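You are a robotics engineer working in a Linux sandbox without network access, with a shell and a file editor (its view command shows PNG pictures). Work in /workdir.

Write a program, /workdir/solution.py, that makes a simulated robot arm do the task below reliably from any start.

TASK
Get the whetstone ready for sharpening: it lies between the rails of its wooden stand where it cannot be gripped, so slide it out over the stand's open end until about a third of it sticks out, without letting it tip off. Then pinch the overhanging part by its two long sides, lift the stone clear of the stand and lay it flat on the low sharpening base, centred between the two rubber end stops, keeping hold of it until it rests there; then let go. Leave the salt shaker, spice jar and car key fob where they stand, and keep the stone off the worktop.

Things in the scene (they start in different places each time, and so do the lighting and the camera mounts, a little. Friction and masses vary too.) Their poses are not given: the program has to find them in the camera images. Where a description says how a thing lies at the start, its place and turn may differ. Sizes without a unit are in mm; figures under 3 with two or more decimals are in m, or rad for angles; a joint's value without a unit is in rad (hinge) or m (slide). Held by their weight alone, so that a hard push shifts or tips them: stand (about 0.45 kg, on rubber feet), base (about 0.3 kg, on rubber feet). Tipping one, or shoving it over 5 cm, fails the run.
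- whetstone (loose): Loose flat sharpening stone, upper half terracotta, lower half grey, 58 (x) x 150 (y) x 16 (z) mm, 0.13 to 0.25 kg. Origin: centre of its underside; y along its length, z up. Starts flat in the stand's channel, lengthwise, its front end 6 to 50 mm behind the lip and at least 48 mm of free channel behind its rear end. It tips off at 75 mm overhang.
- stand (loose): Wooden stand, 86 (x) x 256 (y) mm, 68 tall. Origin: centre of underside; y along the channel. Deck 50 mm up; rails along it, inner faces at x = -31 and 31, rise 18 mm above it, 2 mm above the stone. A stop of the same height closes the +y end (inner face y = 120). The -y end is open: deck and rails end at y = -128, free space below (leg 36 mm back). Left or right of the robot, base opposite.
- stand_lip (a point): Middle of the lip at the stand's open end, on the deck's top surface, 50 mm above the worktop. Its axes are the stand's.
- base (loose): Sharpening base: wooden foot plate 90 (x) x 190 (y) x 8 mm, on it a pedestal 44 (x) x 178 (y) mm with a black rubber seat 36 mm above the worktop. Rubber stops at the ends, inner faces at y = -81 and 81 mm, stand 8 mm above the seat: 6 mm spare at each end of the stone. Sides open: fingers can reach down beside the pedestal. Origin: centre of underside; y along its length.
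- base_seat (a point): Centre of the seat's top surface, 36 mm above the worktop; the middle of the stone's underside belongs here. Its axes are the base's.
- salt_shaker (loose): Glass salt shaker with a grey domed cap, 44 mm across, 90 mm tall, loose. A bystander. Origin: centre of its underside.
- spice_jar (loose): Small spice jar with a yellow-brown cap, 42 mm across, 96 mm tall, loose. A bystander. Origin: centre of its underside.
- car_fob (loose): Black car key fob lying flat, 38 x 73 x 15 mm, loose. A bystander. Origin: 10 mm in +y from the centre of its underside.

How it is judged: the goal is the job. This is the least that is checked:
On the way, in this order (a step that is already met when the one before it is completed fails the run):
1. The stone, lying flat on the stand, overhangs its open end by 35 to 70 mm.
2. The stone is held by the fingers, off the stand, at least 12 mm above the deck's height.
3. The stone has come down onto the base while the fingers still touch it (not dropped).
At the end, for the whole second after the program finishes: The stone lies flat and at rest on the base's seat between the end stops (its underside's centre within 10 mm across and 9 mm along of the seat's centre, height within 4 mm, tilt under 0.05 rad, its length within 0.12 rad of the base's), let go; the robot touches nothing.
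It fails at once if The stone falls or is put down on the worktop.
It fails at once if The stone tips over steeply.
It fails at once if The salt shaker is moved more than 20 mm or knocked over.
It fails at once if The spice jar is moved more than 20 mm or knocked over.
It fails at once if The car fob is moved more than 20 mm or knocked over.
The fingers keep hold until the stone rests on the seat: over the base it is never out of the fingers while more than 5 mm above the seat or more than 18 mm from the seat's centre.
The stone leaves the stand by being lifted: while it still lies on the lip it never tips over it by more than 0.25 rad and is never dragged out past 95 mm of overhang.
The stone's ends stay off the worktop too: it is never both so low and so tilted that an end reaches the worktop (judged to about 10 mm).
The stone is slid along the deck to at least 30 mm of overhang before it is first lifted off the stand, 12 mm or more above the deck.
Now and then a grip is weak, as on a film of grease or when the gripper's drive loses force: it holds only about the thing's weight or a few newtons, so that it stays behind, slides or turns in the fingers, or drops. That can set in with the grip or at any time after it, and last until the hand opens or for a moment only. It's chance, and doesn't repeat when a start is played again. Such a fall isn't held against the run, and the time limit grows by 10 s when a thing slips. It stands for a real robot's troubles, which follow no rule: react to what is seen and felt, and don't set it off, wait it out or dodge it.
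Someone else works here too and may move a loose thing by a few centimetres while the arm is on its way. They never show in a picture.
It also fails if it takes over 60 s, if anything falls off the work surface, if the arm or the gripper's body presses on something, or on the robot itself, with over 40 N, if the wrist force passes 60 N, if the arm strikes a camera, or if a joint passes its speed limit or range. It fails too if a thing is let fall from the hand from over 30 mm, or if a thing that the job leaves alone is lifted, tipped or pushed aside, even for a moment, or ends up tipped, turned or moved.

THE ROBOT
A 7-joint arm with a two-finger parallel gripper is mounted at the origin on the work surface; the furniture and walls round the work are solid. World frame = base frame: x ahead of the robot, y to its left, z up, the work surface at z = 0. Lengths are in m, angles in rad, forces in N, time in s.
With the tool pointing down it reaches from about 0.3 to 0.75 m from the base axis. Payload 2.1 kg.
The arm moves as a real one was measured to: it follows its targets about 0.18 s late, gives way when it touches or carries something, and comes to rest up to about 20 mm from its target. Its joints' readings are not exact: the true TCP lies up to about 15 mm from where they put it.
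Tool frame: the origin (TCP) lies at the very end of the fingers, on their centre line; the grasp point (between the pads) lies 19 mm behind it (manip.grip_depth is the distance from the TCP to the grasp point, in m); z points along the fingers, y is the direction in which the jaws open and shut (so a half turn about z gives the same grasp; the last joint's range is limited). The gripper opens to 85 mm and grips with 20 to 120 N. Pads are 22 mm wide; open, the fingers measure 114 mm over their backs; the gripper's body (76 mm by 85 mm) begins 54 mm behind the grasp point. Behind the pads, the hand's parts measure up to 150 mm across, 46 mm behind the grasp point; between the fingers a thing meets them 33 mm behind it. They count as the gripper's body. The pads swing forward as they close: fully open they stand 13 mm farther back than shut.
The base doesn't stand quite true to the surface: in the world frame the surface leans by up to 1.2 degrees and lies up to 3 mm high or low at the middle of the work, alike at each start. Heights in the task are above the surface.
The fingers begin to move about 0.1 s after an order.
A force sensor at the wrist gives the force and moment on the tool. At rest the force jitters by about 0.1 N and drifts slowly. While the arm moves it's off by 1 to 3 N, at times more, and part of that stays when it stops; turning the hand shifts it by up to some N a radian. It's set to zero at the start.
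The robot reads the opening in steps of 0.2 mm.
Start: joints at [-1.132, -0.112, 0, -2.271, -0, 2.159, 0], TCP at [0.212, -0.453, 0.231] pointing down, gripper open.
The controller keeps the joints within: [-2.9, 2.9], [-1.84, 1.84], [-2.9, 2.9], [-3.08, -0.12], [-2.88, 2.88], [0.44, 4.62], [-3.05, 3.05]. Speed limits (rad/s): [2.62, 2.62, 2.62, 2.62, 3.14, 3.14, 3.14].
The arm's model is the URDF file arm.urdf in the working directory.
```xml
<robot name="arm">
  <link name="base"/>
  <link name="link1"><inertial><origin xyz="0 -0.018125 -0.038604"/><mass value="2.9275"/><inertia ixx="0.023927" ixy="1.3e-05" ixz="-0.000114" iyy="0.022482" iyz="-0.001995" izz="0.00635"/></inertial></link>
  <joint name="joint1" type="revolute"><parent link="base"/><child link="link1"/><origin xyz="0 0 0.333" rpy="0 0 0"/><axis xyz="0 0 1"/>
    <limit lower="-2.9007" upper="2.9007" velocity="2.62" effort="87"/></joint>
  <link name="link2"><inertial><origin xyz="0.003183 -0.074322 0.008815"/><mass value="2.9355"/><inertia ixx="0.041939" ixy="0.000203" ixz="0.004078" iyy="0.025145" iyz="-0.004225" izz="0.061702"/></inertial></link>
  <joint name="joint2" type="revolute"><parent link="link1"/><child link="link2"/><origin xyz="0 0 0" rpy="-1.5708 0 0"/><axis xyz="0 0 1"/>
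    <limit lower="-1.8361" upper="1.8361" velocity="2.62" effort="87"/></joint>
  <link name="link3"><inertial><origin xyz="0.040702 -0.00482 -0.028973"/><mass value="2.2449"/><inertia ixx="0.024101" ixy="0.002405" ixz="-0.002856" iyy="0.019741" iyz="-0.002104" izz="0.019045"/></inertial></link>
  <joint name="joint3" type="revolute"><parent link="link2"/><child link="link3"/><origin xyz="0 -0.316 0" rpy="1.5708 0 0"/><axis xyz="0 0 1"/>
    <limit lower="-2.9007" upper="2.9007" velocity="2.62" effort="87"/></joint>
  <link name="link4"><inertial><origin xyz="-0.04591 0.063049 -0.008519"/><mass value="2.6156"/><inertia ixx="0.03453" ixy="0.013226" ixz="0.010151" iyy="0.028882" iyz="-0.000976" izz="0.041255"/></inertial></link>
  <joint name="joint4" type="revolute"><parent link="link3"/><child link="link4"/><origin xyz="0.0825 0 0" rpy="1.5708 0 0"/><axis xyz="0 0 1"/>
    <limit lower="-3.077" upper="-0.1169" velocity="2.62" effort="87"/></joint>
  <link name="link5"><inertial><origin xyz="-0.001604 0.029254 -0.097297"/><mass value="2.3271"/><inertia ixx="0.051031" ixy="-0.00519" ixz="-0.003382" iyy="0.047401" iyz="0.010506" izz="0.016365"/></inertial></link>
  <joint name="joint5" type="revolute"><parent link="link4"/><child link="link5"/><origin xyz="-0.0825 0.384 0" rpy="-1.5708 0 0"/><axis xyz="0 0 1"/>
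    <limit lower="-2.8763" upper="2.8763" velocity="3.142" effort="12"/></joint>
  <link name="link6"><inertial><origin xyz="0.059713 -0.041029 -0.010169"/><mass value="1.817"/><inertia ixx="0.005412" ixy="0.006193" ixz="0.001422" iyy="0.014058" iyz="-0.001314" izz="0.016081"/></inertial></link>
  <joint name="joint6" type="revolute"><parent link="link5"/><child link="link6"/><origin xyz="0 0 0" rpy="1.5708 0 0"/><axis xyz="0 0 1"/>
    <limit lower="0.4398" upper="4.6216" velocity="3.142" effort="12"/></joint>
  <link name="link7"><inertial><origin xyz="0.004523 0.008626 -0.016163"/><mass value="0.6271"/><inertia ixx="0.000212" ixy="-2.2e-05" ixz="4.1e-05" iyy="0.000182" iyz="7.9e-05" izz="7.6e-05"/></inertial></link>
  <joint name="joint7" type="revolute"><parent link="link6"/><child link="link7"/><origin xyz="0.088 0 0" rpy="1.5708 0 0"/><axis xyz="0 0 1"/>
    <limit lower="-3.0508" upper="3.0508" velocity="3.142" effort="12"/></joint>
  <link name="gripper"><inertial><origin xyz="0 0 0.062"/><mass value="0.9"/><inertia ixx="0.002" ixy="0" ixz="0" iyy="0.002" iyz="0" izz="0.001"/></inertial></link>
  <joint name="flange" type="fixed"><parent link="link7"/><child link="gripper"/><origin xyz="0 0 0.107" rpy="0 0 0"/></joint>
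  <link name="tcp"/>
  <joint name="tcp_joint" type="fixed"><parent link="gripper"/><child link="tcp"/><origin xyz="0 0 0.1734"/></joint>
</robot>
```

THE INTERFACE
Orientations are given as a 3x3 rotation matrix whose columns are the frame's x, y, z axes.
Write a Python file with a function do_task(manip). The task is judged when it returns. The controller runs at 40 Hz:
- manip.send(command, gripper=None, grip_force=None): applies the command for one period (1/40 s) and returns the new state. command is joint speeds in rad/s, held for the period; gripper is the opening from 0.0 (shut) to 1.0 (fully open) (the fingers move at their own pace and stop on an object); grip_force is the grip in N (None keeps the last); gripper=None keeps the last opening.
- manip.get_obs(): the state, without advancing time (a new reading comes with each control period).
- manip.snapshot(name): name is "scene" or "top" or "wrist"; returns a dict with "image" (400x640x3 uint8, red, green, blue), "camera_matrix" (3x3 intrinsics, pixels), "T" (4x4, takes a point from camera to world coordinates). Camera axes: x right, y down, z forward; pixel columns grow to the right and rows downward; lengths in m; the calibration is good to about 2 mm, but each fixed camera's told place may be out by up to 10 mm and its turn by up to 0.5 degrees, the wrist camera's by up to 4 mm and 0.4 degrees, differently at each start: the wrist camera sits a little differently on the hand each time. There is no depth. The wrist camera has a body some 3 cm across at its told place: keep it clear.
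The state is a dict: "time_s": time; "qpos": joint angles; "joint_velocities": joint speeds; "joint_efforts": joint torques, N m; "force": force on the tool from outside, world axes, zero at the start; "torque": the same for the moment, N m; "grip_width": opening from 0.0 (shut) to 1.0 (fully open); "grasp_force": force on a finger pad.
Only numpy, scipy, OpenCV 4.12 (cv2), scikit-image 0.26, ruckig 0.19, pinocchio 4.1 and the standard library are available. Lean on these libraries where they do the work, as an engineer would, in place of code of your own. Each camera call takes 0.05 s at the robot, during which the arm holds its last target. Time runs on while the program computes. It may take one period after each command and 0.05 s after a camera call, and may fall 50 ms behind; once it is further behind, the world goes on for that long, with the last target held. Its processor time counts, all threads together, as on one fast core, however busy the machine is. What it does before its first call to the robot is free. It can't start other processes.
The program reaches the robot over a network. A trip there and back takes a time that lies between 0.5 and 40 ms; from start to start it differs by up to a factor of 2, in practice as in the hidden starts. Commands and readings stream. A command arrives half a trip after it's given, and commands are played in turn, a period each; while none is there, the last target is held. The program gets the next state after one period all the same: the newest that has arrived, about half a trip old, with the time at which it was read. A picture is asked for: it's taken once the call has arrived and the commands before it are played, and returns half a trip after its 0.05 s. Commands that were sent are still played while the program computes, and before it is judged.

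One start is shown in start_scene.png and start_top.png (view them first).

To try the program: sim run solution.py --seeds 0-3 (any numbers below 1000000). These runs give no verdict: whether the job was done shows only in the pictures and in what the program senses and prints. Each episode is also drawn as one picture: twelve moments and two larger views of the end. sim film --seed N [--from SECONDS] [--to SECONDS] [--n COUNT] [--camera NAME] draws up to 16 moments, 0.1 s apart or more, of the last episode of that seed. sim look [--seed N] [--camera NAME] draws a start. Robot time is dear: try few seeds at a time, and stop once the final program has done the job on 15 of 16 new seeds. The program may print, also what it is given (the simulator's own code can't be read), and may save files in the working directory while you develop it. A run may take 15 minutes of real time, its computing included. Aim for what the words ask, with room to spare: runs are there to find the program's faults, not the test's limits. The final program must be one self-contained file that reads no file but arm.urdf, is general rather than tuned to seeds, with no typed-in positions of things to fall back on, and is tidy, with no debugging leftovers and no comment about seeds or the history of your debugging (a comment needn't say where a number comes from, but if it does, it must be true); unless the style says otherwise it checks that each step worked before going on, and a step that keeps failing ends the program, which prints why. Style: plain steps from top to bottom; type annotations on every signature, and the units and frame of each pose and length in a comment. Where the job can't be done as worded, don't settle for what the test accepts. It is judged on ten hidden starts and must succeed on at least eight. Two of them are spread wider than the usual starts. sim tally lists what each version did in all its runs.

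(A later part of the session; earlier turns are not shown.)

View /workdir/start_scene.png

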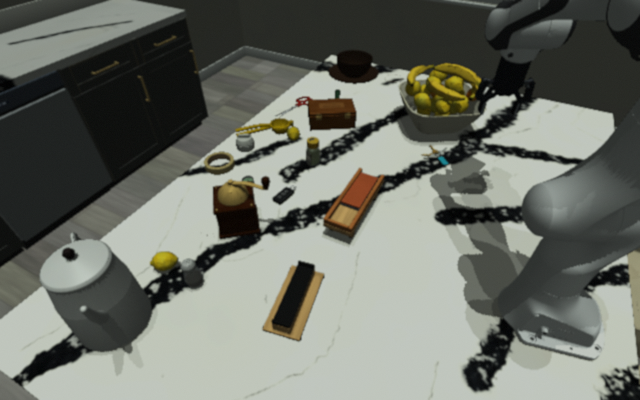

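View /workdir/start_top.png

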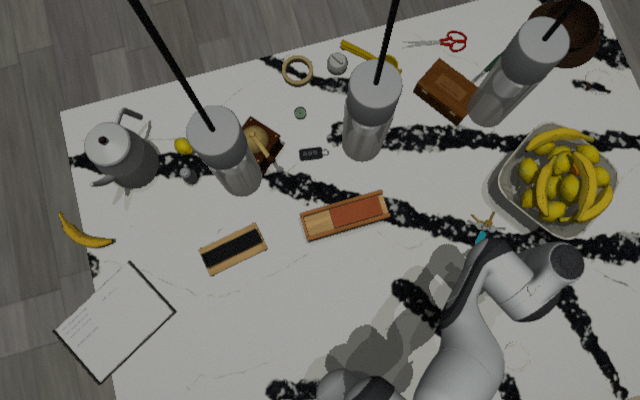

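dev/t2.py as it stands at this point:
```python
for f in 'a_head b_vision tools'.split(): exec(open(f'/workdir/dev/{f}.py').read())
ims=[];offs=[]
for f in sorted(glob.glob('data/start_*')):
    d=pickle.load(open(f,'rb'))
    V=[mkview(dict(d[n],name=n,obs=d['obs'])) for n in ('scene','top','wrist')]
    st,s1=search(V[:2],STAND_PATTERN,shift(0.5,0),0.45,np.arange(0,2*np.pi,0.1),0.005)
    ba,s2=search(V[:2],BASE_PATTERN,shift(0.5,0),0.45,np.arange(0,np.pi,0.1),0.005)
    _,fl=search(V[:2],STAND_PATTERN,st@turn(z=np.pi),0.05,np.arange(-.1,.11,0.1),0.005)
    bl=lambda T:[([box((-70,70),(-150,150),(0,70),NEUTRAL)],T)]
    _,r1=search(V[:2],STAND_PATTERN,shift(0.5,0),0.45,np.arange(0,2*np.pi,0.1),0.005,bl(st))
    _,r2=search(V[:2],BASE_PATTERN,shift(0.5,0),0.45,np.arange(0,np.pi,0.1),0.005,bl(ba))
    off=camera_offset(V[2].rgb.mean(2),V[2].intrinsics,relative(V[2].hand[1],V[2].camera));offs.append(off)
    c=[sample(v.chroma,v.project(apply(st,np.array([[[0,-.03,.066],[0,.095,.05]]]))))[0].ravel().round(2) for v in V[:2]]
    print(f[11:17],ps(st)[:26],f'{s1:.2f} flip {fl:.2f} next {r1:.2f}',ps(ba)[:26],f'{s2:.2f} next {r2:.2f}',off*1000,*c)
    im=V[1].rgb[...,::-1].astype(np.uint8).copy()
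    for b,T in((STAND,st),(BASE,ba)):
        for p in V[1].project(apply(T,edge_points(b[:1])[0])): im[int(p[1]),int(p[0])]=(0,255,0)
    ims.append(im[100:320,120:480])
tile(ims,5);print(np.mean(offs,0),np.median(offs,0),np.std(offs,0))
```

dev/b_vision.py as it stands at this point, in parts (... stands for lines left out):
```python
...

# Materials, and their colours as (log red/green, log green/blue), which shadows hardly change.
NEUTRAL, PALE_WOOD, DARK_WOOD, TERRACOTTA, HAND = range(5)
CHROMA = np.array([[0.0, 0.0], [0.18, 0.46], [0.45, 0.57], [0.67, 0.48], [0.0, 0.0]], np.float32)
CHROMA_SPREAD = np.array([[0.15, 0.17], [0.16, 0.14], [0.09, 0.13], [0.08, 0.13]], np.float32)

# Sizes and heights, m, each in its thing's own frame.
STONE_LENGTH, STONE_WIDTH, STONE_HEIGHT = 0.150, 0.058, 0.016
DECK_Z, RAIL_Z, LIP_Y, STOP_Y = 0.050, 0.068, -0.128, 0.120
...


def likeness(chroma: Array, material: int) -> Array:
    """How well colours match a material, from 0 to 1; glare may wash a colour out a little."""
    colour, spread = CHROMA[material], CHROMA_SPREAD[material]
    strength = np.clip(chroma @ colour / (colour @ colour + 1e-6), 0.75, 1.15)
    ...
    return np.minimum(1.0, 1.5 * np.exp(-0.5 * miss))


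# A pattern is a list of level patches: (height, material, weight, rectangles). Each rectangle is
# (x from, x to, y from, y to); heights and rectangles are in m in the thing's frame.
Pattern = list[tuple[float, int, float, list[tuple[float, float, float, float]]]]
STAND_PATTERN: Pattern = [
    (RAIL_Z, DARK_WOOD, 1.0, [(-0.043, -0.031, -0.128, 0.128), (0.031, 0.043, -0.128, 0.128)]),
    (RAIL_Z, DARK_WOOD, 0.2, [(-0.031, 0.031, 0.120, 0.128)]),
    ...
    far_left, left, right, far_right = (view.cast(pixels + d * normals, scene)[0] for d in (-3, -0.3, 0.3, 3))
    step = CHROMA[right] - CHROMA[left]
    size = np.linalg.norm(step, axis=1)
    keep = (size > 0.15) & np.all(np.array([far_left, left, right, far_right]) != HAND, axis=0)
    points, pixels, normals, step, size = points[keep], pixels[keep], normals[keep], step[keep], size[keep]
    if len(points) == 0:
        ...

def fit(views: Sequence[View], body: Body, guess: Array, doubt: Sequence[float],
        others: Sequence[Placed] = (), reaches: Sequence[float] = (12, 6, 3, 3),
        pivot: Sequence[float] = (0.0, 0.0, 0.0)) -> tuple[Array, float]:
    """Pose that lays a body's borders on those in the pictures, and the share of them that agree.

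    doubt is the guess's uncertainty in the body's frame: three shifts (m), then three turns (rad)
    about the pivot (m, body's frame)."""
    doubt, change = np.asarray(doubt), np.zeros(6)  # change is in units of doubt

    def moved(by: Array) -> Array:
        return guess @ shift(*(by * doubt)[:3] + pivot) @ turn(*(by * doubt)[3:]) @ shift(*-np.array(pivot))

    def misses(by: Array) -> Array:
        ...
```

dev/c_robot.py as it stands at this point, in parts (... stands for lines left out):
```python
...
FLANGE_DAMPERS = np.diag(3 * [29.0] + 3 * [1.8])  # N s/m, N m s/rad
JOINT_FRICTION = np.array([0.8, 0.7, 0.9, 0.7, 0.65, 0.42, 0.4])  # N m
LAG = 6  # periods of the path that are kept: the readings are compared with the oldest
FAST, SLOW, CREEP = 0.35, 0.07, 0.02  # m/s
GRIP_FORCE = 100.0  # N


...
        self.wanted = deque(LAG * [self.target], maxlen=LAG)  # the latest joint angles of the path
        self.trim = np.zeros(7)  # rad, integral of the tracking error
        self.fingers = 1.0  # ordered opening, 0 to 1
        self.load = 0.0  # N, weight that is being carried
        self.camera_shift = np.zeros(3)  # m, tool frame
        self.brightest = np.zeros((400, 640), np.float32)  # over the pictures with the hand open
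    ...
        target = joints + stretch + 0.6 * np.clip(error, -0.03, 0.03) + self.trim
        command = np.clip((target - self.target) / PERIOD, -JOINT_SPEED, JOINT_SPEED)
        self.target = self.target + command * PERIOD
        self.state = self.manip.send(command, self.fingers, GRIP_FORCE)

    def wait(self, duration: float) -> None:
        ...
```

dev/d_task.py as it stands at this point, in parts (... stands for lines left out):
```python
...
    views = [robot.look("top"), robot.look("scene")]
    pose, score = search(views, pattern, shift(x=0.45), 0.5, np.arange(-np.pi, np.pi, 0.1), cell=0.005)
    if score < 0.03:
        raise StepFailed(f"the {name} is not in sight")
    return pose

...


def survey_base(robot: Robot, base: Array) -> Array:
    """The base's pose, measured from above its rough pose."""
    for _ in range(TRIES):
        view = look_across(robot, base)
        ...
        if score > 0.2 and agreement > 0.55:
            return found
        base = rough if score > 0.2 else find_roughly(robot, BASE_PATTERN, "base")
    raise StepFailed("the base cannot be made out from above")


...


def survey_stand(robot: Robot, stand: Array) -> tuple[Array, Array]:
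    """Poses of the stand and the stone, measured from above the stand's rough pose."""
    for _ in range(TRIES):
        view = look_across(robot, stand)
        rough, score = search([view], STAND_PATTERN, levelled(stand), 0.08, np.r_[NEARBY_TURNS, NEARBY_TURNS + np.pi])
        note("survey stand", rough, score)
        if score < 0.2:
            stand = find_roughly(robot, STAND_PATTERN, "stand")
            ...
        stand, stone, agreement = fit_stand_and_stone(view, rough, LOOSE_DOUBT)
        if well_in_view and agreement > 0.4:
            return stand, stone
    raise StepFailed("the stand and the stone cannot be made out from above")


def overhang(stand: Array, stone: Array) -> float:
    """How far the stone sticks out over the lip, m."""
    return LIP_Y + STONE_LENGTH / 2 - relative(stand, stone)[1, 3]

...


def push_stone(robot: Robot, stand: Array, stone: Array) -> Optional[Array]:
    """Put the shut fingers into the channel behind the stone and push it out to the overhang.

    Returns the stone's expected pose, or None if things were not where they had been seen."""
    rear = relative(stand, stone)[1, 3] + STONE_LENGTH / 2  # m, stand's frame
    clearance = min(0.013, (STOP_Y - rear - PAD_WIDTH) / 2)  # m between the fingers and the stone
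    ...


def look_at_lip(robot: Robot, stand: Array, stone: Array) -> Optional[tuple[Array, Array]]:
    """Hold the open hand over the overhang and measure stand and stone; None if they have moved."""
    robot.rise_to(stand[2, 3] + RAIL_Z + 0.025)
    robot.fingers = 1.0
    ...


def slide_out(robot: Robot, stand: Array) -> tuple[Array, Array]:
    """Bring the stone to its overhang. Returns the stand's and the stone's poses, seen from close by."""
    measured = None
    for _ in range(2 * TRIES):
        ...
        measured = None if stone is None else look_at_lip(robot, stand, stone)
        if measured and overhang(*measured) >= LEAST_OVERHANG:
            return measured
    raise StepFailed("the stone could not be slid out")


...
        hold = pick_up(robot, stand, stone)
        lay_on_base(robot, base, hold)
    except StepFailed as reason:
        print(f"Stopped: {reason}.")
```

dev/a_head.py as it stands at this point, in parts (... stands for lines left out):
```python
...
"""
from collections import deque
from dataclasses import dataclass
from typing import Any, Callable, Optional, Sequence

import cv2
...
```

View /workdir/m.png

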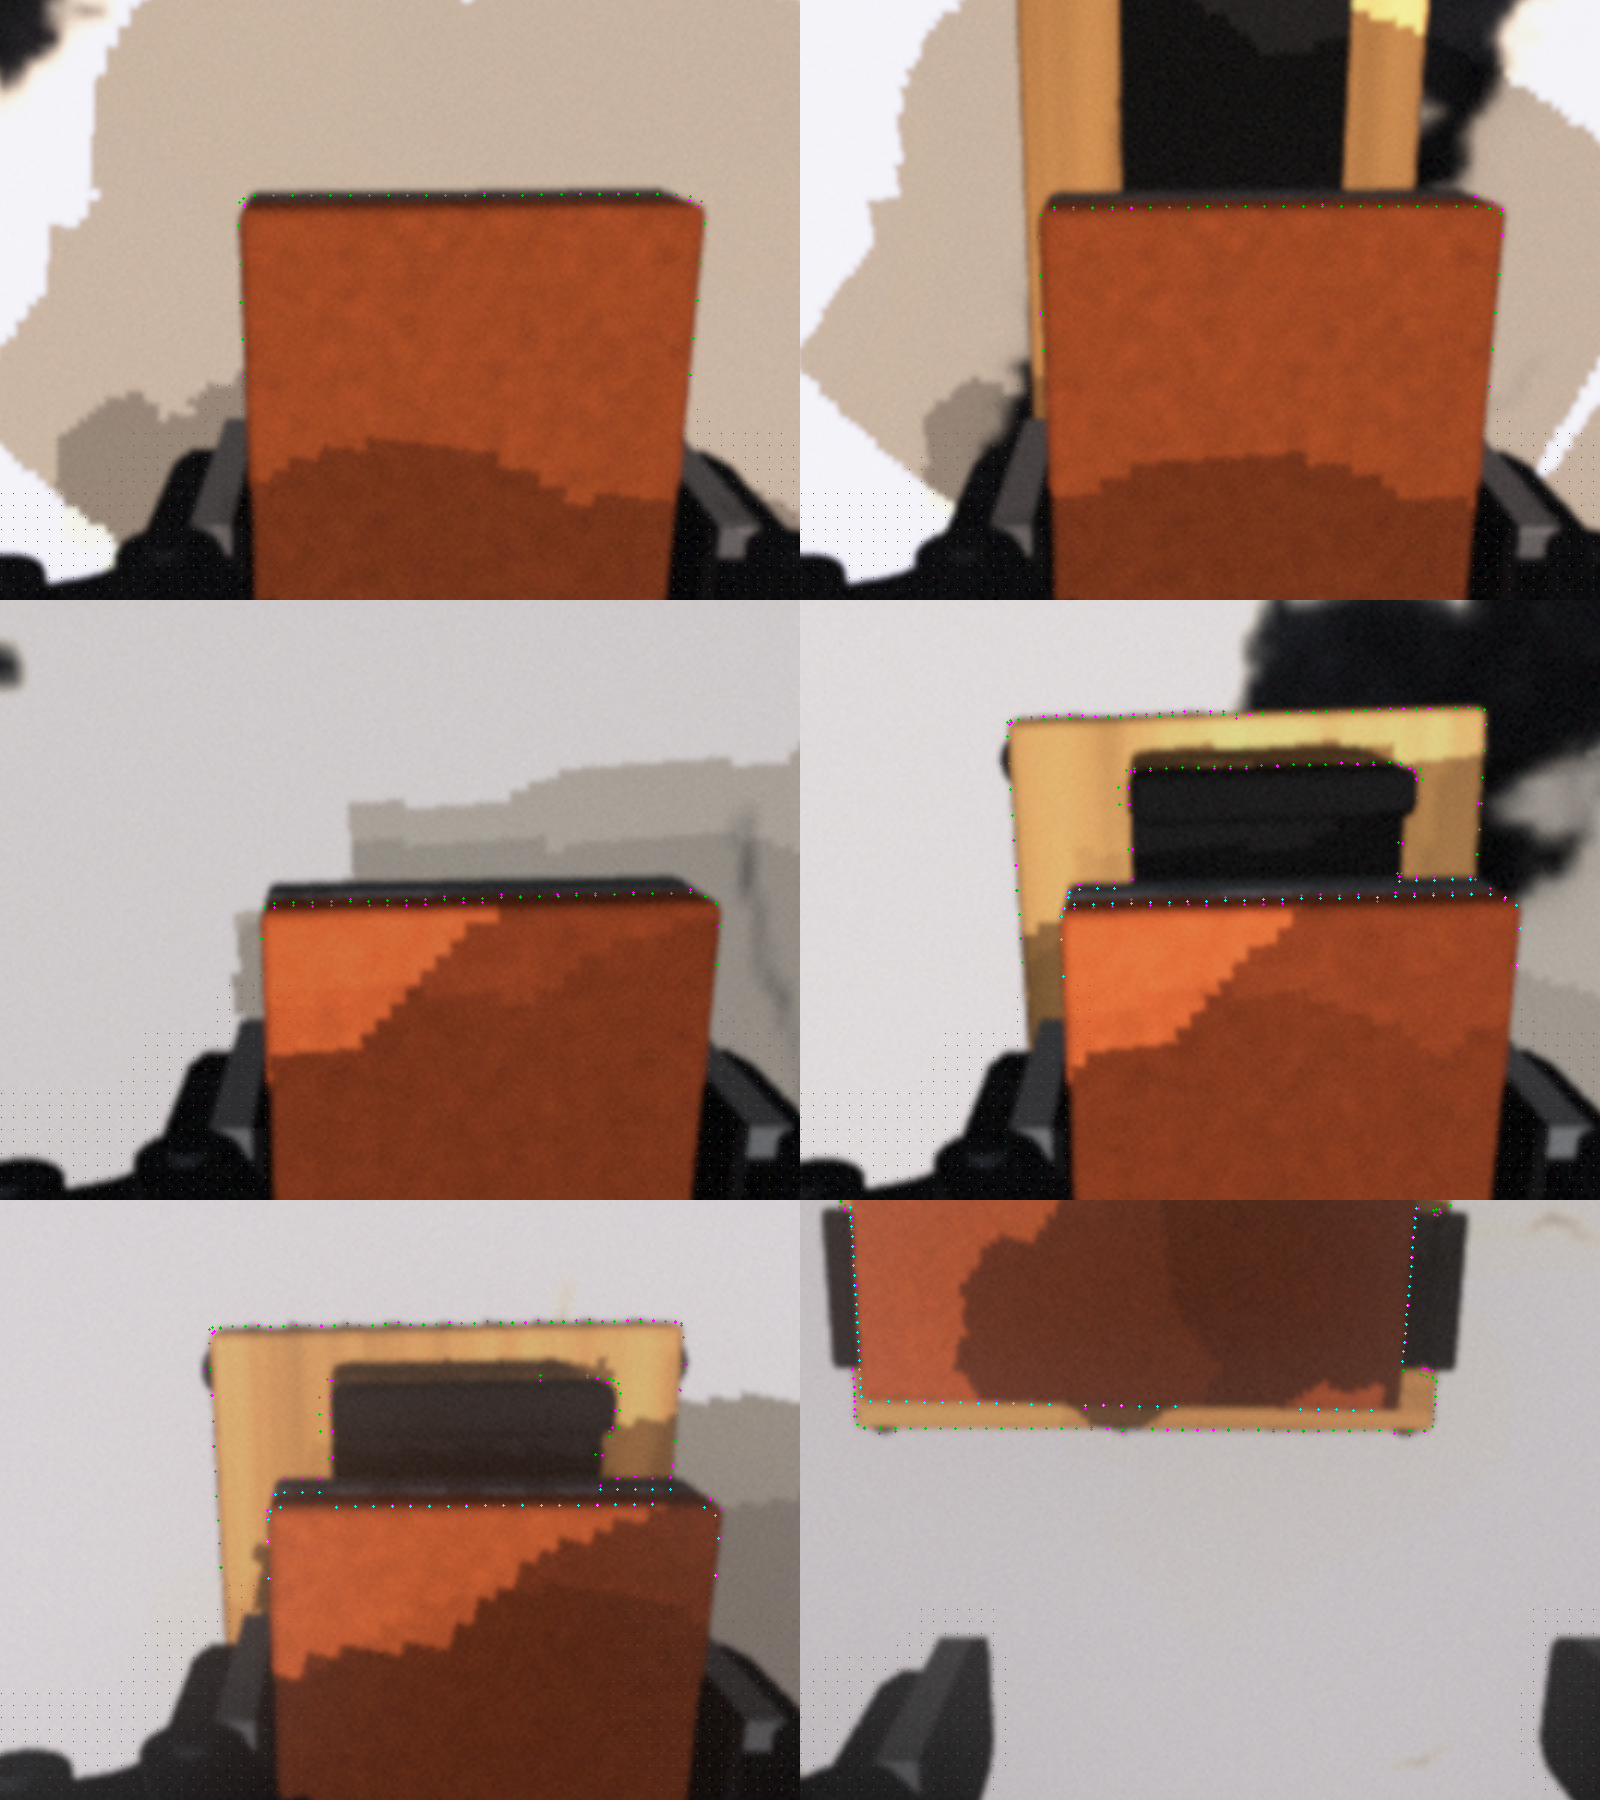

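```bash
cd /workdir; python3 - <<'E'
s=open('dev/b_vision.py').read()
a=s.index('CHROMA = np');b=s.index('# Sizes and')
s=s[:a]+'''CHROMA = np.array([[0.0, 0.0], [0.22, 0.46], [0.48, 0.60], [0.66, 0.50], [0.0, 0.0]], np.float32)
CHROMA_IN_GLARE = np.array([[0.08, 0.1], [0.05, 0.45], [0.5, 0.72], [0.54, 0.66]], np.float32)  # red clipped
CHROMA_SPREAD = np.array([[0.13, 0.15], [0.13, 0.14], [0.09, 0.13], [0.08, 0.12]], np.float32)

'''+s[b:]
a=s.index('    """How well colours');b=s.index('\n\n\n# A pattern')
s=s[:a]+'''    """How well colours match a material, from 0 to 1; a sheen may wash a colour out a little."""
    colour = CHROMA[material]
    strength = np.clip(chroma @ colour / (colour @ colour + 1e-6), 0.75, 1.15)
    misses = [np.sum(((chroma - expected) / CHROMA_SPREAD[material]) ** 2, axis=-1)
              for expected in (strength[..., None] * colour, CHROMA_IN_GLARE[material])]
    return np.minimum(1.0, 1.5 * np.exp(-0.5 * np.minimum(*misses)))'''+s[b:]
s=s.replace("size > 0.15","size > 0.22")
s=s.replace(''',
        pivot: Sequence[float] = (0.0, 0.0, 0.0)) ->''',''') ->''').replace('''three shifts (m), then three turns (rad)
    about the pivot (m, body's frame)."""''','''three shifts (m), three turns (rad)."""''').replace("return guess @ shift(*(by * doubt)[:3] + pivot) @ turn(*(by * doubt)[3:]) @ shift(*-np.array(pivot))","return guess @ shift(*(by * doubt)[:3]) @ turn(*(by * doubt)[3:])")
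open('dev/b_vision.py','w').write(s)

s=open('dev/c_robot.py').read()
s=s.replace("FAST, SLOW, CREEP = 0.35, 0.07, 0.02  # m/s\nGRIP_FORCE = 100.0  # N","FAST, CARRY, SLOW, CREEP = 0.35, 0.22, 0.07, 0.02  # m/s\nFIRM_GRIP, SOFT_GRIP = 100.0, 20.0  # N")
s=s.replace("self.fingers, GRIP_FORCE","self.fingers, self.grip").replace("        self.load = 0.0","        self.grip = FIRM_GRIP  # N\n        self.load = 0.0")
a=s.index('    def move(');b=s.index('    def go(')
s=s[:a]+'''    def move(self, goal: Array, speed: float, force_limit: float = 15.0, within: float = 0.001,
             bow: float = 0.0, alarm: Optional[Callable[[], bool]] = None) -> bool:
        """Move the TCP to the goal at up to speed m/s and settle to within that many m of it.

        The path is straight, or bows towards the robot by bow m. The move stops short, returning
        False, if the force on the tool changes by force_limit N or the alarm goes off."""
        start = self.tool_at(self.wanted[-1])
        travel = goal[:3, 3] - start[:3, 3]
        rotation = pin.log3(goal[:3, :3] @ start[:3, :3].T)
        length = max(np.linalg.norm(travel), 0.22 * np.linalg.norm(rotation), 1e-4)  # m
        limits, profile = ruckig.InputParameter(1), ruckig.Trajectory(1)
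        limits.target_position, limits.max_velocity = [length], [speed]
        limits.max_acceleration, limits.max_jerk = [0.9], [5.0]
        ruckig.Ruckig(1).calculate(limits, profile)
        force_before = np.array(self.state["force"])
        for time in np.arange(PERIOD, profile.duration + 0.45, PERIOD):
            done = profile.at_time(min(time, profile.duration))[0][0] / length
            pose = turn(*done * rotation) @ start
            pose[:3, 3] = start[:3, 3] + done * travel - [bow * np.sin(np.pi * done), 0, 0]
            self.track(self.joints_for(pose))
            if np.linalg.norm(self.state["force"] - force_before) > force_limit or (alarm and alarm()):
                self.halt()
                return False
            distance, angle = gap(self.tool(), goal)
            still = np.abs(self.state["joint_velocities"]).max() < 0.03
            if time > profile.duration + 0.1 and still and distance < within and angle < 6 * within:
                break
        return True

    def halt(self) -> None:
        """Give up the path and come to rest about where the arm is."""
        joints = self.state["qpos"] + 0.1 * np.array(self.state["joint_velocities"])
        self.wanted.extend(LAG * [joints])
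        self.wait(0.25)

'''+s[b:]
s=s.replace('''        self.state = self.manip.send(command, self.fingers, self.grip)''','''        before, self.state = self.state, self.manip.send(command, self.fingers, self.grip)
        self.jolt = float(np.linalg.norm(np.subtract(self.state["torque"], before["torque"])))''').replace("        self.load = 0.0","        self.jolt = 0.0  # N m, change of the wrist's moment in the last period\n        self.load = 0.0")
open('dev/c_robot.py','w').write(s)
E
cat > dev/d_task.py <<'E'
# ---------------------------------------------------------------- finding the things

TRIES = 4
# Tool pointing down, jaws across a thing's length, wrist camera towards the thing's -y end.
HAND_DOWN = turn(z=np.pi / 2) @ turn(x=np.pi)
HALF_TURN = turn(z=np.pi)
SURVEY_HEIGHT = 0.23  # m, TCP above the kitchen's clutter
NEARBY_TURNS = np.arange(-0.35, 0.36, 0.05)  # rad
LOOSE_DOUBT = (0.02, 0.02, 0.012, 0.012, 0.01, 0.1)  # m and rad, see fit()
CLOSE_DOUBT = (0.008, 0.008, 0.002, 0.002, 0.002, 0.008)
MOVED = 0.012  # m; a thing found this far from where it was has been moved


def find_roughly(robot: Robot, pattern: Pattern, name: str) -> Array:
    """Pose of a thing from the fixed cameras, anywhere within the arm's reach ahead."""
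    views = [robot.look("top"), robot.look("scene")]
    pose, score = search(views, pattern, shift(x=0.45), 0.5, np.arange(-np.pi, np.pi, 0.1), cell=0.005)
    note("rough", name, pose, score)
    if score < 0.02:
        raise StepFailed(f"the {name} is not in sight")
    return pose


def look_across(robot: Robot, thing: Array) -> View:
    """Take a wrist picture from above a pose, with its y axis across the picture."""
    frame = levelled(thing)
    if frame[:2, 0] @ frame[:2, 3] < 0:
        frame = frame @ HALF_TURN
    frame[2, 3] = SURVEY_HEIGHT
    robot.rise_to(SURVEY_HEIGHT - 0.04)
    robot.go(frame @ shift(0.04, 0.017) @ turn(x=np.pi), within=0.006)
    return robot.look()


def measure_base(view: View, base: Array, doubt: Sequence[float],
                 others: Sequence[Placed] = ()) -> tuple[Array, bool]:
    """The base's pose, looked for around its last one, and whether the picture bears it out."""
    rough, score = search([view], BASE_PATTERN, base, 0.07, NEARBY_TURNS, blockers=others)
    found, agreement = fit([view], BASE, rough, doubt, others)
    note("base", found, score, agreement, view=view, scene=[(BASE, found), *others])
    return (found, True) if score > 0.02 and agreement > 0.5 else (base, False)


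def survey_base(robot: Robot, base: Array) -> Array:
    """The base's pose, measured from above its rough pose."""
    for _ in range(TRIES):
        base, sure = measure_base(look_across(robot, base), base, LOOSE_DOUBT)
        if sure:
            return base
        base = find_roughly(robot, BASE_PATTERN, "base")
    raise StepFailed("the base cannot be made out from above")


def stone_in_channel(view: View, stand: Array) -> Array:
    """The stone's likeliest pose in the stand's frame: it is the reddest stretch of the channel."""
    along = np.arange(-0.23, STOP_Y - 0.008, 0.001)  # m, stand's frame
    x, y = np.meshgrid(np.linspace(-0.018, 0.018, 7), along)
    pixels = view.project(apply(stand, np.dstack([x, y, np.full_like(x, DECK_Z + STONE_HEIGHT)])))
    seen = view.contains(pixels, 0) & np.isinf(view.cast(pixels.reshape(-1, 2), [])[1]).reshape(x.shape)
    redness = sample(view.chroma, pixels).sum(axis=2)
    evidence = np.clip(redness - np.percentile(redness * seen, 90) + 0.25, -0.1, 0.1) * seen
    totals = np.convolve(evidence.sum(axis=1), np.ones(round(STONE_LENGTH / 0.001)), "valid")
    return shift(0.0, along[np.argmax(totals)] + STONE_LENGTH / 2, DECK_Z)


def measure_stand(view: View, stand: Array, doubt: Sequence[float]) -> tuple[Array, Array, bool]:
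    """Poses of the stand and of the stone in its channel, and whether the picture bears them out."""
    first, _ = fit([view], STAND, stand, doubt, [(STONE, stand @ stone_in_channel(view, stand))], (12, 6, 3))
    stone, stone_agreement = fit([view], STONE, first @ stone_in_channel(view, first),
                                 (0.001, 0.005, 0.0003, 0.0003, 0.0003, 0.005), [(STAND, first)], (5, 3))
    found, agreement = fit([view], STAND, first, np.array(doubt) / 4, [(STONE, stone)], (3,))
    note("stand", found, agreement, relative(found, stone), stone_agreement, overhang(found, stone), view=view, scene=[(STAND, found), (STONE, stone)])
    return found, stone, min(agreement, stone_agreement) > 0.35


def survey_stand(robot: Robot, stand: Array) -> tuple[Array, Array]:
    """Poses of the stand and the stone, measured from above the stand's rough pose."""
    for _ in range(TRIES):
        view = look_across(robot, stand)
        rough, score = search([view], STAND_PATTERN, levelled(stand), 0.08, np.r_[NEARBY_TURNS, NEARBY_TURNS + np.pi])
        note("survey stand", rough, score)
        if score < 0.15:
            stand = find_roughly(robot, STAND_PATTERN, "stand")
            continue
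        stand, stone, sure = measure_stand(view, rough, LOOSE_DOUBT)
        if sure:
            return stand, stone
    raise StepFailed("the stand and the stone cannot be made out from above")


def survey_stone(robot: Robot, stand: Array, base: Array, stone: Array) -> tuple[Array, Array]:
    """Poses of the base and of the stone, which was let go or lost near the given pose."""
    for _ in range(TRIES):
        view = look_across(robot, stone)
        plane = levelled(stone)
        plane[2, 3] = base[2, 3] + 0.03
        rough, score = search([view], STONE_PATTERN, plane, 0.15, np.arange(-np.pi / 2, np.pi / 2, 0.06), 0.004)
        note("survey stone", rough, score)
        if score < 0.15:
            stone = find_roughly(robot, STONE_PATTERN, "stone")
            continue
        if in_channel(stand, rough):
            return base, rough
        # It may lie flat at any height, or lean on something.
        fits = [fit([view], STONE[:1], rough @ turn(x=lean), (0.02, 0.02, 0.03, 0.15, 0.03, 0.1), (), (16, 8, 4, 3))
                for lean in (0.0, -0.4, 0.4)]
        stone, agreement = max(fits, key=lambda result: result[1] - 0.1 * tilt(result[0]))
        note("stone", stone, [round(f[1], 2) for f in fits], view=view, scene=[(STONE, stone)])
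        if agreement > 0.45:
            if gap(base, stone)[0] < 0.1:
                base, _ = fit([view], BASE, base, CLOSE_DOUBT, [(STONE, stone)])
            return base, stone
        stone = rough
    raise StepFailed("the stone cannot be made out; it may lie on its side or upside down")


def overhang(stand: Array, stone: Array) -> float:
    """How far the stone sticks out over the lip, m."""
    return LIP_Y + STONE_LENGTH / 2 - relative(stand, stone)[1, 3]


def in_channel(stand: Array, stone: Array) -> bool:
    """Whether the stone, seen from above, lies along the stand's channel without tipping off."""
    inside = relative(stand, stone)
    return abs(inside[0, 3]) < 0.012 and LIP_Y < inside[1, 3] < STOP_Y and abs(inside[0, 1]) < 0.1


def seated(base: Array, stone: Array) -> bool:
    """Whether the stone lies flat on the seat, between the end stops."""
    on_seat = relative(base @ shift(z=SEAT_Z), stone)
    note("seated?", on_seat)
    return bool(np.all(np.abs(on_seat[:3, 3]) < (0.007, 0.007, 0.008))
                and abs(on_seat[2, 1]) < 0.04 and abs(on_seat[0, 1]) < 0.07)


# ---------------------------------------------------------------- sliding the stone out

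OVERHANG, LEAST_OVERHANG = 0.055, 0.046  # m
ABOVE_RAILS = RAIL_Z + 0.025  # m, stand's frame
TOUCH = 5.0  # N


def pinch_pose(stone: Array, from_end: float, below: float = 0.015) -> Array:
    """TCP pose for pinching the stone from_end m from its -y end, below m under its underside."""
    return stone @ shift(y=from_end - STONE_LENGTH / 2, z=-below) @ HAND_DOWN


def pinch_at_lip(stand: Array, stone: Array) -> Array:
    """TCP pose for pinching the overhang, with the pads just clear of the lip."""
    return pinch_pose(stone, min(overhang(stand, stone) - PAD_WIDTH / 2 - 0.006, 0.042))


def go_above(robot: Robot, goal: Array) -> None:
    """Take the TCP to the goal, crossing over at no less than its present height."""
    drop = robot.tool()[2, 3] - goal[2, 3]
    if drop > 0.03:
        robot.go(shift(z=0.75 * drop) @ goal, within=0.03)
    robot.go(goal)


def push_stone(robot: Robot, stand: Array, stone: Array) -> Optional[Array]:
    """Put the shut fingers into the channel behind the stone and push it out to the overhang.

    Returns the stone's expected pose, or None if things were not where they had been seen."""
    rear = relative(stand, stone)[1, 3] + STONE_LENGTH / 2  # m, stand's frame
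    clearance = min(0.013, (STOP_Y - rear - PAD_WIDTH) / 2)  # m between the fingers and the stone
    entry = shift(y=rear + clearance + PAD_WIDTH / 2)  # stand's frame
    distance = clearance + OVERHANG - overhang(stand, stone)  # m
    robot.rise_to(stand[2, 3] + ABOVE_RAILS)
    robot.fingers = 0.0
    go_above(robot, stand @ entry @ shift(z=ABOVE_RAILS) @ HAND_DOWN)

    # From here only the rails and the stone's rear end show; that end fixes the place along them.
    close, seen, sure = measure_stand(robot.look(), stand, CLOSE_DOUBT)
    close = close @ shift(y=relative(close, seen)[1, 3] - relative(stand, stone)[1, 3])
    if not sure or gap(close @ entry, stand @ entry)[0] > MOVED:
        return None
    robot.go(close @ entry @ shift(z=RAIL_Z + 0.008) @ HAND_DOWN, SLOW)

    # Feel for the deck, then push a little above it.
    robot.move(close @ entry @ shift(z=DECK_Z - 0.010) @ HAND_DOWN, 1.5 * CREEP, TOUCH)
    deck = relative(close, robot.tool())[2, 3]  # m, stand's frame
    note("deck", deck)
    if not -0.008 < deck - DECK_Z < 0.011:
        return None
    start = close @ entry @ shift(z=deck + 0.006)
    robot.go(start @ HAND_DOWN, SLOW)
    free = robot.move(start @ shift(y=-distance) @ HAND_DOWN, SLOW, force_limit=8.0)
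    note("pushed", free, relative(close, robot.tool()))
    robot.go(robot.tool() @ shift(x=0.005, z=-0.004), SLOW, within=0.004)
    return close @ shift(y=LIP_Y + STONE_LENGTH / 2 - OVERHANG, z=DECK_Z) if free else None


def look_at_lip(robot: Robot, stand: Array, stone: Array) -> Optional[tuple[Array, Array]]:
    """Hold the open hand over the overhang and measure stand and stone; None if they have moved."""
    robot.rise_to(stand[2, 3] + ABOVE_RAILS)
    robot.fingers = 1.0
    go_above(robot, shift(z=0.055) @ pinch_at_lip(stand, stone) @ shift(x=0.025))
    close, seen, sure = measure_stand(robot.look(), stand, CLOSE_DOUBT)
    return (close, seen) if sure and gap(close, stand)[0] < MOVED else None


def slide_out(robot: Robot, stand: Array) -> tuple[Array, Array]:
    """Bring the stone to its overhang. Returns the stand's and the stone's poses, seen from close by."""
    measured = None
    for _ in range(TRIES):
        stand, stone = measured or survey_stand(robot, stand)
        if overhang(stand, stone) < LEAST_OVERHANG:
            stone = push_stone(robot, stand, stone)
        measured = None if stone is None else look_at_lip(robot, stand, stone)
        if measured and overhang(*measured) >= LEAST_OVERHANG:
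            return measured
    raise StepFailed("the stone could not be slid out")


# ---------------------------------------------------------------- holding the stone

STONE_WEIGHT = 1.9  # N, typical
CARRY_Z = 0.090  # m, the stone's underside above the worktop: the fingertips then clear the rails
HOVER = END_STOP_Z + 0.010  # m, the same just before it is lowered on to the seat
REAR_END = shift(y=STONE_LENGTH / 2)  # stone's frame


class Slipped(Exception):
    """The stone has moved in the fingers or left them."""


@dataclass
class Hold:
    """How the stone sits in the fingers."""
    level: Array  # its pose in the tool frame, were it not drooping
    droop: float  # rad by which its far end has swung down about the pads
    front_row: int  # pixel row at which the wrist camera sees its near end

    def stone(self, droop: Optional[float] = None) -> Array:
        """The stone's pose in the tool frame, at the present or the given droop (rad)."""
        pads = self.level[2, 3] - STONE_HEIGHT / 2  # m, tool frame
        return shift(z=pads) @ turn(y=-(self.droop if droop is None else droop)) @ shift(z=-pads) @ self.level

    def tool_for(self, place: Array, droop: Optional[float] = None) -> Array:
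        """TCP pose that has the stone's lower far edge where it would be with the stone at place."""
        droop = self.droop if droop is None else droop
        stone = place @ REAR_END @ turn(x=-droop) @ np.linalg.inv(REAR_END)
        return stone @ np.linalg.inv(self.stone(droop))


def front_row(view: View) -> int:
    """Pixel row at which the stone's red, followed up from between the fingers, comes to an end."""
    column, _ = view.project(apply(view.hand[1], np.array([0.0, 0.0, -0.03]))).astype(int)
    redness = view.chroma[:290, column - 20:column + 20].sum(axis=2).mean(axis=1)
    return int(np.max(np.nonzero(redness < 0.55)[0], initial=0))


def has_stone(robot: Robot) -> bool:
    """Whether the fingers stand as far apart as the stone is wide."""
    return abs(robot.opening() - STONE_WIDTH) < 0.006


def pinch(robot: Robot, pose: Array, stone: Array, others: Sequence[Placed]) -> Optional[Hold]:
    """Lower the open hand to a TCP pose and grip the stone; None, with the hand open, on a miss."""
    go_above(robot, pose @ shift(z=-0.045))
    if not robot.move(pose, SLOW, TOUCH):
        return None
    seen, agreement = fit([robot.look()], STONE, stone, CLOSE_DOUBT, others)
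    note("at pinch", relative(robot.tool(), seen), agreement, relative(stone, seen))
    if agreement < 0.35 or gap(seen, stone)[0] > 0.007:
        return None
    robot.set_fingers(0.0)
    if not has_stone(robot):
        robot.set_fingers(1.0)
        return None

    # The pads square the stone up; how far along and how high it sits is measured.
    view = robot.look()
    along, _, down = relative(robot.tool(), seen)[:3, 3]
    squared = robot.tool() @ shift(along, 0.0, down) @ np.linalg.inv(HAND_DOWN)
    seen, agreement = fit([view], STONE, squared, (0.001, 0.003, 0.001, 1e-4, 1e-4, 0.002), others, (6, 3))
    note("held", relative(robot.tool(), seen), agreement, front_row(view), view=view, scene=[(STONE, seen)])
    robot.load = STONE_WEIGHT
    return Hold(relative(robot.tool(), seen), 0.0, front_row(view))


def fetch_pose(base: Array, stone: Array) -> tuple[Array, Array]:
    """TCP pose for pinching a stone that is out of the stand, and the stone's pose with -y at that end."""
    lean = stone[2, 1]  # rise of the +y end per m
    if lean > 0.1 or (lean > -0.1 and stone[1, 1] < 0):
        stone = stone @ HALF_TURN
    if tilt(relative(base, stone)) < 0.1:
        stone = base @ levelled(relative(base, stone))
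    height = relative(base, stone @ shift(y=-0.037))[2, 3]  # m of the underside above the worktop
    return pinch_pose(stone, 0.038, float(np.clip(height - 0.016, -0.002, 0.015))), stone


def carry(robot: Robot, hold: Hold, goal: Array, speed: float, within: float = 0.003) -> View:
    """Take the TCP to the goal and a wrist picture there, stopping to look whenever something is felt."""
    def alarm() -> bool:
        return robot.jolt > 0.12 or robot.state["grasp_force"] < FIRM_GRIP / 2

    for _ in range(2 * TRIES):
        # Long crossings keep away from the far side of the worktop, where tall things stand.
        start = robot.tool()
        bow = np.clip((start[0, 3] + goal[0, 3]) / 2 - 0.57, 0.0, 0.2 * abs(goal[1, 3] - start[1, 3]))
        arrived = robot.move(goal, speed, TOUCH + 2, within, bow, alarm)
        view = robot.look()
        note("carry", arrived, front_row(view), robot.opening(), robot.state["grasp_force"], robot.state["force"], view=view, scene=[(STONE, robot.tool() @ hold.stone())])
        weak = robot.state["grasp_force"] < FIRM_GRIP / 2
        if weak or not has_stone(robot) or abs(front_row(view) - hold.front_row) > 4:
            raise Slipped
        if arrived:
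            return view
    raise StepFailed("the stone keeps running into something")


def measure_slip(robot: Robot, hold: Hold) -> Hold:
    """How the stone sits now: the droop and slide whose outline best covers its red in the picture."""
    view = robot.look()
    coarse = np.dstack(np.meshgrid(np.arange(0, 640, 2), np.arange(0, 400, 2))).reshape(-1, 2)  # pixels
    clear = np.isinf(view.cast(coarse, [])[1]).reshape(200, 320)
    evidence = (likeness(view.chroma[::2, ::2], TERRACOTTA) - 0.5) * clear
    lower, upper, _ = STONE[0]
    corners = np.array(list(product(*zip(lower, upper))))

    def cover(candidate: Hold) -> float:
        outline = cv2.convexHull((8 * view.project(apply(robot.tool() @ candidate.stone(), corners))).astype(np.int32))
        return float(evidence[cv2.fillConvexPoly(np.zeros((200, 320), np.uint8), outline, 1, shift=4) > 0].sum())

    best = max((Hold(shift(x=slide) @ hold.level, droop, front_row(view))
                for droop in np.arange(0.0, 1.25, 0.03) for slide in np.arange(-0.02, 0.035, 0.0015)), key=cover)
    note("slip", best.droop, best.level, cover(best), view=view, scene=[(STONE, robot.tool() @ best.stone())])
    note("scene", view=robot.look("scene"), scene=[(STONE, robot.tool() @ best.stone())])
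    return best


def set_down(robot: Robot, hold: Hold, place: Array) -> bool:
    """Lower the stone on to a place (its pose there) and let go; False, still holding, if it won't lie.

    A drooping stone is landed on its low end and swung flat about it, turning between the pads."""
    if hold.droop > 0:
        for droop in np.linspace(hold.droop, 0.0, 2 + int(hold.droop / 0.35))[:-1]:
            landing = hold.tool_for(place @ shift(y=-0.016 * np.sin(droop)), droop)
            if droop == hold.droop:
                robot.move(shift(z=robot.tool()[2, 3] - landing[2, 3]) @ landing, 1.5 * SLOW, 2 * TOUCH, 0.004)
                robot.grip = SOFT_GRIP
            robot.move(landing, SLOW, 2 * TOUCH, 0.004)
            note("arc", droop, robot.state["force"], robot.state["grasp_force"])
        robot.move(hold.tool_for(place @ shift(z=0.010), 0.0), SLOW, 2 * TOUCH, 0.002)
    for _ in range(2):
        touched = not robot.move(hold.tool_for(place @ shift(z=-0.010), 0.0), CREEP, TOUCH)
        height = relative(place, robot.tool() @ hold.level)[2, 3]
        note("down", touched, relative(place, robot.tool() @ hold.level), robot.state["force"], robot.state["torque"])
        if height < 0.004:
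            let_go(robot)
            return True
        robot.grip = SOFT_GRIP  # lets a slight droop straighten out
        robot.wait(0.2)
    robot.grip = FIRM_GRIP
    robot.wait(0.2)
    return False


def let_go(robot: Robot) -> None:
    """Open the hand, with nothing to carry any more."""
    robot.load = 0.0
    robot.set_fingers(1.0)
    robot.grip = FIRM_GRIP


def lay_on_base(robot: Robot, hold: Hold, base: Array) -> tuple[Array, bool]:
    """Carry the stone to the base and lay it on the seat. Returns the base's pose and if it let go."""
    # Stopping short of the seat leaves the base's near half in view in front of the stone.
    stand_off = shift(y=0.045, z=CARRY_Z if hold.droop < 0.3 else HOVER + 0.015)  # base's frame
    for _ in range(TRIES):
        view = carry(robot, hold, hold.tool_for(base @ stand_off), CARRY)
        found, sure = measure_base(view, base, (0.02, 0.02, 0.003, 0.003, 0.002, 0.1),
                                   [(STONE, robot.tool() @ hold.stone())])
        if sure and gap(found, base)[0] < MOVED:
            break
        if not sure:
            stand_off = stand_off @ shift(y=-0.01, z=0.03)
        base = found
    else:
        raise StepFailed("the base cannot be made out past the stone")

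    view = carry(robot, hold, hold.tool_for(found @ shift(z=HOVER)), 2 * SLOW, within=0.0015)
    base, agreement = fit([view], BASE, found, CLOSE_DOUBT, [(STONE, robot.tool() @ hold.stone())])
    note("hover", base, agreement, view=view, scene=[(BASE, base), (STONE, robot.tool() @ hold.stone())])
    if agreement < 0.3:
        return found, False
    return base, set_down(robot, hold, base @ shift(z=SEAT_Z))


def refuge(stone: Array, stand: Array, base: Array) -> Array:
    """Where to lay a stone (at a pose) that the grip will not lift: on whatever its low end is over."""
    end = stone @ REAR_END
    on_stand, on_base = relative(stand, end)[:3, 3], relative(base, end)[:3, 3]
    if abs(on_stand[0]) < 0.06 and on_stand[1] > LIP_Y and on_stand[1] < 0.2 and on_stand[2] > DECK_Z / 2:
        return stand @ shift(y=LIP_Y + STONE_LENGTH / 2 - OVERHANG, z=DECK_Z)
    if abs(on_base[0]) < 0.04 and -0.09 < on_base[1] < 0.16 and on_base[2] > SEAT_Z / 2:
        return base @ shift(z=SEAT_Z)

    # That end is down on the worktop: draw it towards the robot until the fingers have room.
    place = base @ shift(z=-on_base[2]) @ levelled(relative(base, end)) @ np.linalg.inv(REAR_END)
    while any(abs(x) < 0.115 and abs(y) < reach for thing, reach in ((stand, 0.22), (base, 0.19))
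              for x, y in [relative(thing, place)[:2, 3]]):
        place = shift(x=-0.01) @ place
    return place


def deliver(robot: Robot, hold: Hold, stand: Array, base: Array) -> tuple[Array, Array]:
    """Take the gripped stone to the base or, if the grip gives way, to where it can be gripped anew.

    Returns the base's pose and roughly the stone's, with the hand open."""
    if base[:3, 1] @ robot.tool()[:3, 0] < 0:
        base = base @ HALF_TURN
    for _ in range(TRIES):
        lifted = False
        try:
            carry(robot, hold, shift(z=0.018) @ robot.tool(), SLOW)
            lifted = True
            end = relative(base, robot.tool() @ hold.stone() @ REAR_END)
            raised = base @ shift(z=max(0.0, CARRY_Z - end[2, 3])) @ levelled(end) @ np.linalg.inv(REAR_END)
            carry(robot, hold, hold.tool_for(raised), 2 * SLOW, within=0.01)
            base, done = lay_on_base(robot, hold, base)
            if done:
                return base, base @ shift(z=SEAT_Z)
        except Slipped:
            robot.wait(0.2)
            if not has_stone(robot):
                let_go(robot)
                return base, robot.tool() @ hold.stone()
            hold = measure_slip(robot, hold)
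            if not lifted:
                place = refuge(robot.tool() @ hold.stone(), stand, base)
                note("refuge", place)
                if set_down(robot, hold, place):
                    return base, place
    raise StepFailed("the stone could not be laid down")


# ---------------------------------------------------------------- the job

def do_job(robot: Robot) -> None:
    """Slide the stone out, then grip it and take it to the base until it is seen to lie on the seat."""
    robot.look()
    stand = find_roughly(robot, STAND_PATTERN, "stand")
    base = survey_base(robot, find_roughly(robot, BASE_PATTERN, "base"))
    stone = None
    for _ in range(TRIES):
        if stone is None or in_channel(stand, stone):
            stand, stone = slide_out(robot, stand)
            hold = pinch(robot, pinch_at_lip(stand, stone), stone, [(STAND, stand)])
        else:
            pose, stone = fetch_pose(base, stone)
            hold = pinch(robot, pose, stone, [(STAND, stand), (BASE, base)])
        if hold is not None:
            base, stone = deliver(robot, hold, stand, base)
        if not in_channel(stand, stone):
            base, stone = survey_stone(robot, stand, base, stone)
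        if seated(base, stone):
            return
    raise StepFailed("the stone is still not on the seat")


def do_task(manip: Any) -> None:
    """Entry point: does the job, or prints why it could not."""
    try:
        do_job(Robot(manip))
        print("The stone lies on the seat.")
    except StepFailed as reason:
        print(f"Stopped: {reason}.")
E
sed -i 's/^from typing/from itertools import product\nfrom typing/' dev/a_head.py
python3 dev/t2.py | cut -c1-110 | awk '{print $1,$2,$3,$4,$5,$6,$7,$8,$9,$10,$11,$12,$13,$14,$15,$16,$17,$18,$19,$20,$21}'
cat > dev/jolt.py <<'E'
import pickle,glob,numpy as np
for f in glob.glob('data/run_*'):
    L=pickle.load(open(f,'rb'))['log'];g=np.array([l[2]['grasp_force'] for l in L]);T=np.array([l[2]['torque'] for l in L]);t=np.array([l[2]['time_s'] for l in L])
    j=np.linalg.norm(np.diff(T,axis=0),axis=1);i=np.where(g>90)[0][12:-30]
    if len(i): k=i[np.argsort(-j[i])[:4]];print(f,j[k].round(3),t[k].round(1),np.percentile(j[i],90).round(3))
E
python3 dev/jolt.py
```

```text
0c020d [470. 230. 0.] h-0.183 n 0.69 flip 0.16 next 0.00 [ 460. -110. 0.] h3.000 0.72 next 0.00 [2. 0.4
1b7a2a [510. 190. 0.] h-0.083 n 0.72 flip 0.19 next 0.00 [ 550. -150. 0.] h3.100 0.64 next 0.00 [0.8 1.2
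2f12fe [600. 130. 0.] h-0.183 n 0.70 flip 0.45 next 0.00 [ 595. -235. 0.] h3.100 0.60 next 0.00 [ 1.2
33ecfa [575. 105. 0.] h-0.283 n 0.79 flip 0.34 next 0.00 [ 575. -230. 0.] h3.000 0.50 next 0.00 [-2.4 1.
3beeed [ 485. -195. 0.] h-0.08 0.83 flip 0.45 next 0.00 [550. 165. 0.] h2.900 n[ 0.61 next 0.00 [ 3.6
4eab50 [505. -60. 0.] h-0.000 n 0.81 flip 0.49 next 0.00 [490. 280. 0.] h3.000 n[ 0.49 next 0.00 [ 3.2
52f058 [595. 85. 0.] h-0.183 n 0.67 flip 0.36 next 0.00 [ 560. -260. 0.] h0.200 0.87 next 0.00 [-2. -2.
535760 [ 520. -130. 0.] h0.100 0.59 flip 0.29 next 0.00 [520. 190. 0.] h0.200 n[ 0.64 next 0.00 [-0.8 0.
53f45c [535. 300. 0.] h-0.183 n 0.80 flip 0.31 next 0.00 [475. -65. 0.] h0.200 n[ 0.75 next 0.00 [ 2.4
60f447 [ 540. -190. 0.] h-0.08 0.64 flip 0.21 next 0.00 [525. 135. 0.] h3.000 n[ 0.72 next 0.00 [ 0.8
617686 [440. 95. 0.] h0.100 n[ 0.76 flip 0.23 next 0.00 [ 485. -270. 0.] h3.100 0.65 next 0.01 [-0.4 -1.
66c5a1 [ 515. -250. 0.] h-0.18 0.66 flip 0.45 next 0.00 [525. 100. 0.] h3.100 n[ 0.50 next 0.00 [-0.8 -1.
6873d4 [595. 255. 0.] h-0.183 n 0.72 flip 0.30 next 0.00 [595. -85. 0.] h3.000 n[ 0.64 next 0.00 [-0.4 0.
6b6c21 [ 420. -225. 0.] h-0.00 0.55 flip 0.37 next 0.00 [415. 135. 0.] h0.200 n[ 0.84 next 0.00 [0.4 0.4
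6bb749 [515. 285. 0.] h-0.083 n 0.50 flip 0.06 next 0.00 [460. -55. 0.] h0.100 n[ 0.20 next 0.00 [ 2.8
6c2426 [ 440. -190. 0.] h0.200 0.63 flip 0.22 next 0.00 [455. 145. 0.] h0.200 n[ 0.45 next 0.00 [0.8 1.6
88c2ba [540. 35. 0.] h-0.083 n 0.68 flip 0.44 next 0.00 [ 530. -295. 0.] h0.200 0.61 next 0.00 [-1.2 -2.
8a2b91 [ 610. -160. 0.] h0.200 0.36 flip 0.25 next 0.00 [635. 200. 0.] h3.100 n[ 0.33 next 0.00 [-0.8 -2.
9294e7 [ 505. -165. 0.] h-0.18 0.57 flip 0.10 next -0.00 [535. 185. 0.] h0.200 n[ 0.60 next 0.00 [ 0.4
a00ad7 [ 540. -295. 0.] h-0.08 0.71 flip 0.23 next -0.00 [540. 80. 0.] h0.200 n[ 0.64 next 0.00 [-1.6 -0
ba7237 [450. 170. 0.] h0.100 n[ 0.73 flip 0.34 next -0.00 [ 480. -165. 0.] h3.000 0.62 next 0.00 [-2.8 -0
c2cb21 [ 500. -110. 0.] h-0.08 0.52 flip 0.05 next 0.00 [570. 240. 0.] h2.900 n[ 0.62 next 0.00 [0.4 2.
c76dc7 [425. 265. 0.] h-0.183 n 0.57 flip 0.21 next -0.00 [465. -65. 0.] h2.900 n[ 0.44 next 0.00 [-2.4 0
d0b18b [ 630. -105. 0.] h0.200 0.72 flip 0.42 next 0.00 [650. 240. 0.] h0.100 n[ 0.59 next 0.00 [-1.2 1.
eac8ef [ 565. -190. 0.] h-0.18 0.69 flip 0.18 next -0.00 [525. 160. 0.] h0.100 n[ 0.69 next 0.00 [-2. 0
fb05a2 [ 575. -140. 0.] h-0.18 0.75 flip 0.03 next 0.00 [575. 230. 0.] h3.000 n[ 0.69 next 0.00 [1.6 0.
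[ 0.0001 -0.0002 -0. ] [0. 0.0002 0.0002] [0.0018 0.0016 0.0016]          
data/run_f91649.pkl [0.107 0.1   0.07  0.062] [19.  17.7 17.6 19.1] 0.035
data/run_fd2ef8.pkl [0.091 0.083 0.079 0.077] [16.3 18.4 17.  18.4] 0.047
data/run_2c63b4.pkl [0.128 0.115 0.097 0.073] [18.9 17.6 23.1 23.2] 0.042
data/run_f04783.pkl [0.1   0.092 0.077 0.073] [18.3 17.4 18.2 20.7] 0.037
data/run_27d4ea.pkl [0.128 0.128 0.112 0.101] [16.3 17.4 19.8 20.8] 0.042
data/run_61abcd.pkl [0.15  0.15  0.129 0.095] [17.2 18.8 17.2 16.4] 0.038
data/run_bfd45c.pkl [0.107 0.106 0.079 0.078] [17.3 16.5 19.7 16.4] 0.044
data/run_c5ac44.pkl [0.265 0.202 0.195 0.192] [17.7 17.7 22.6 24.7] 0.051
```

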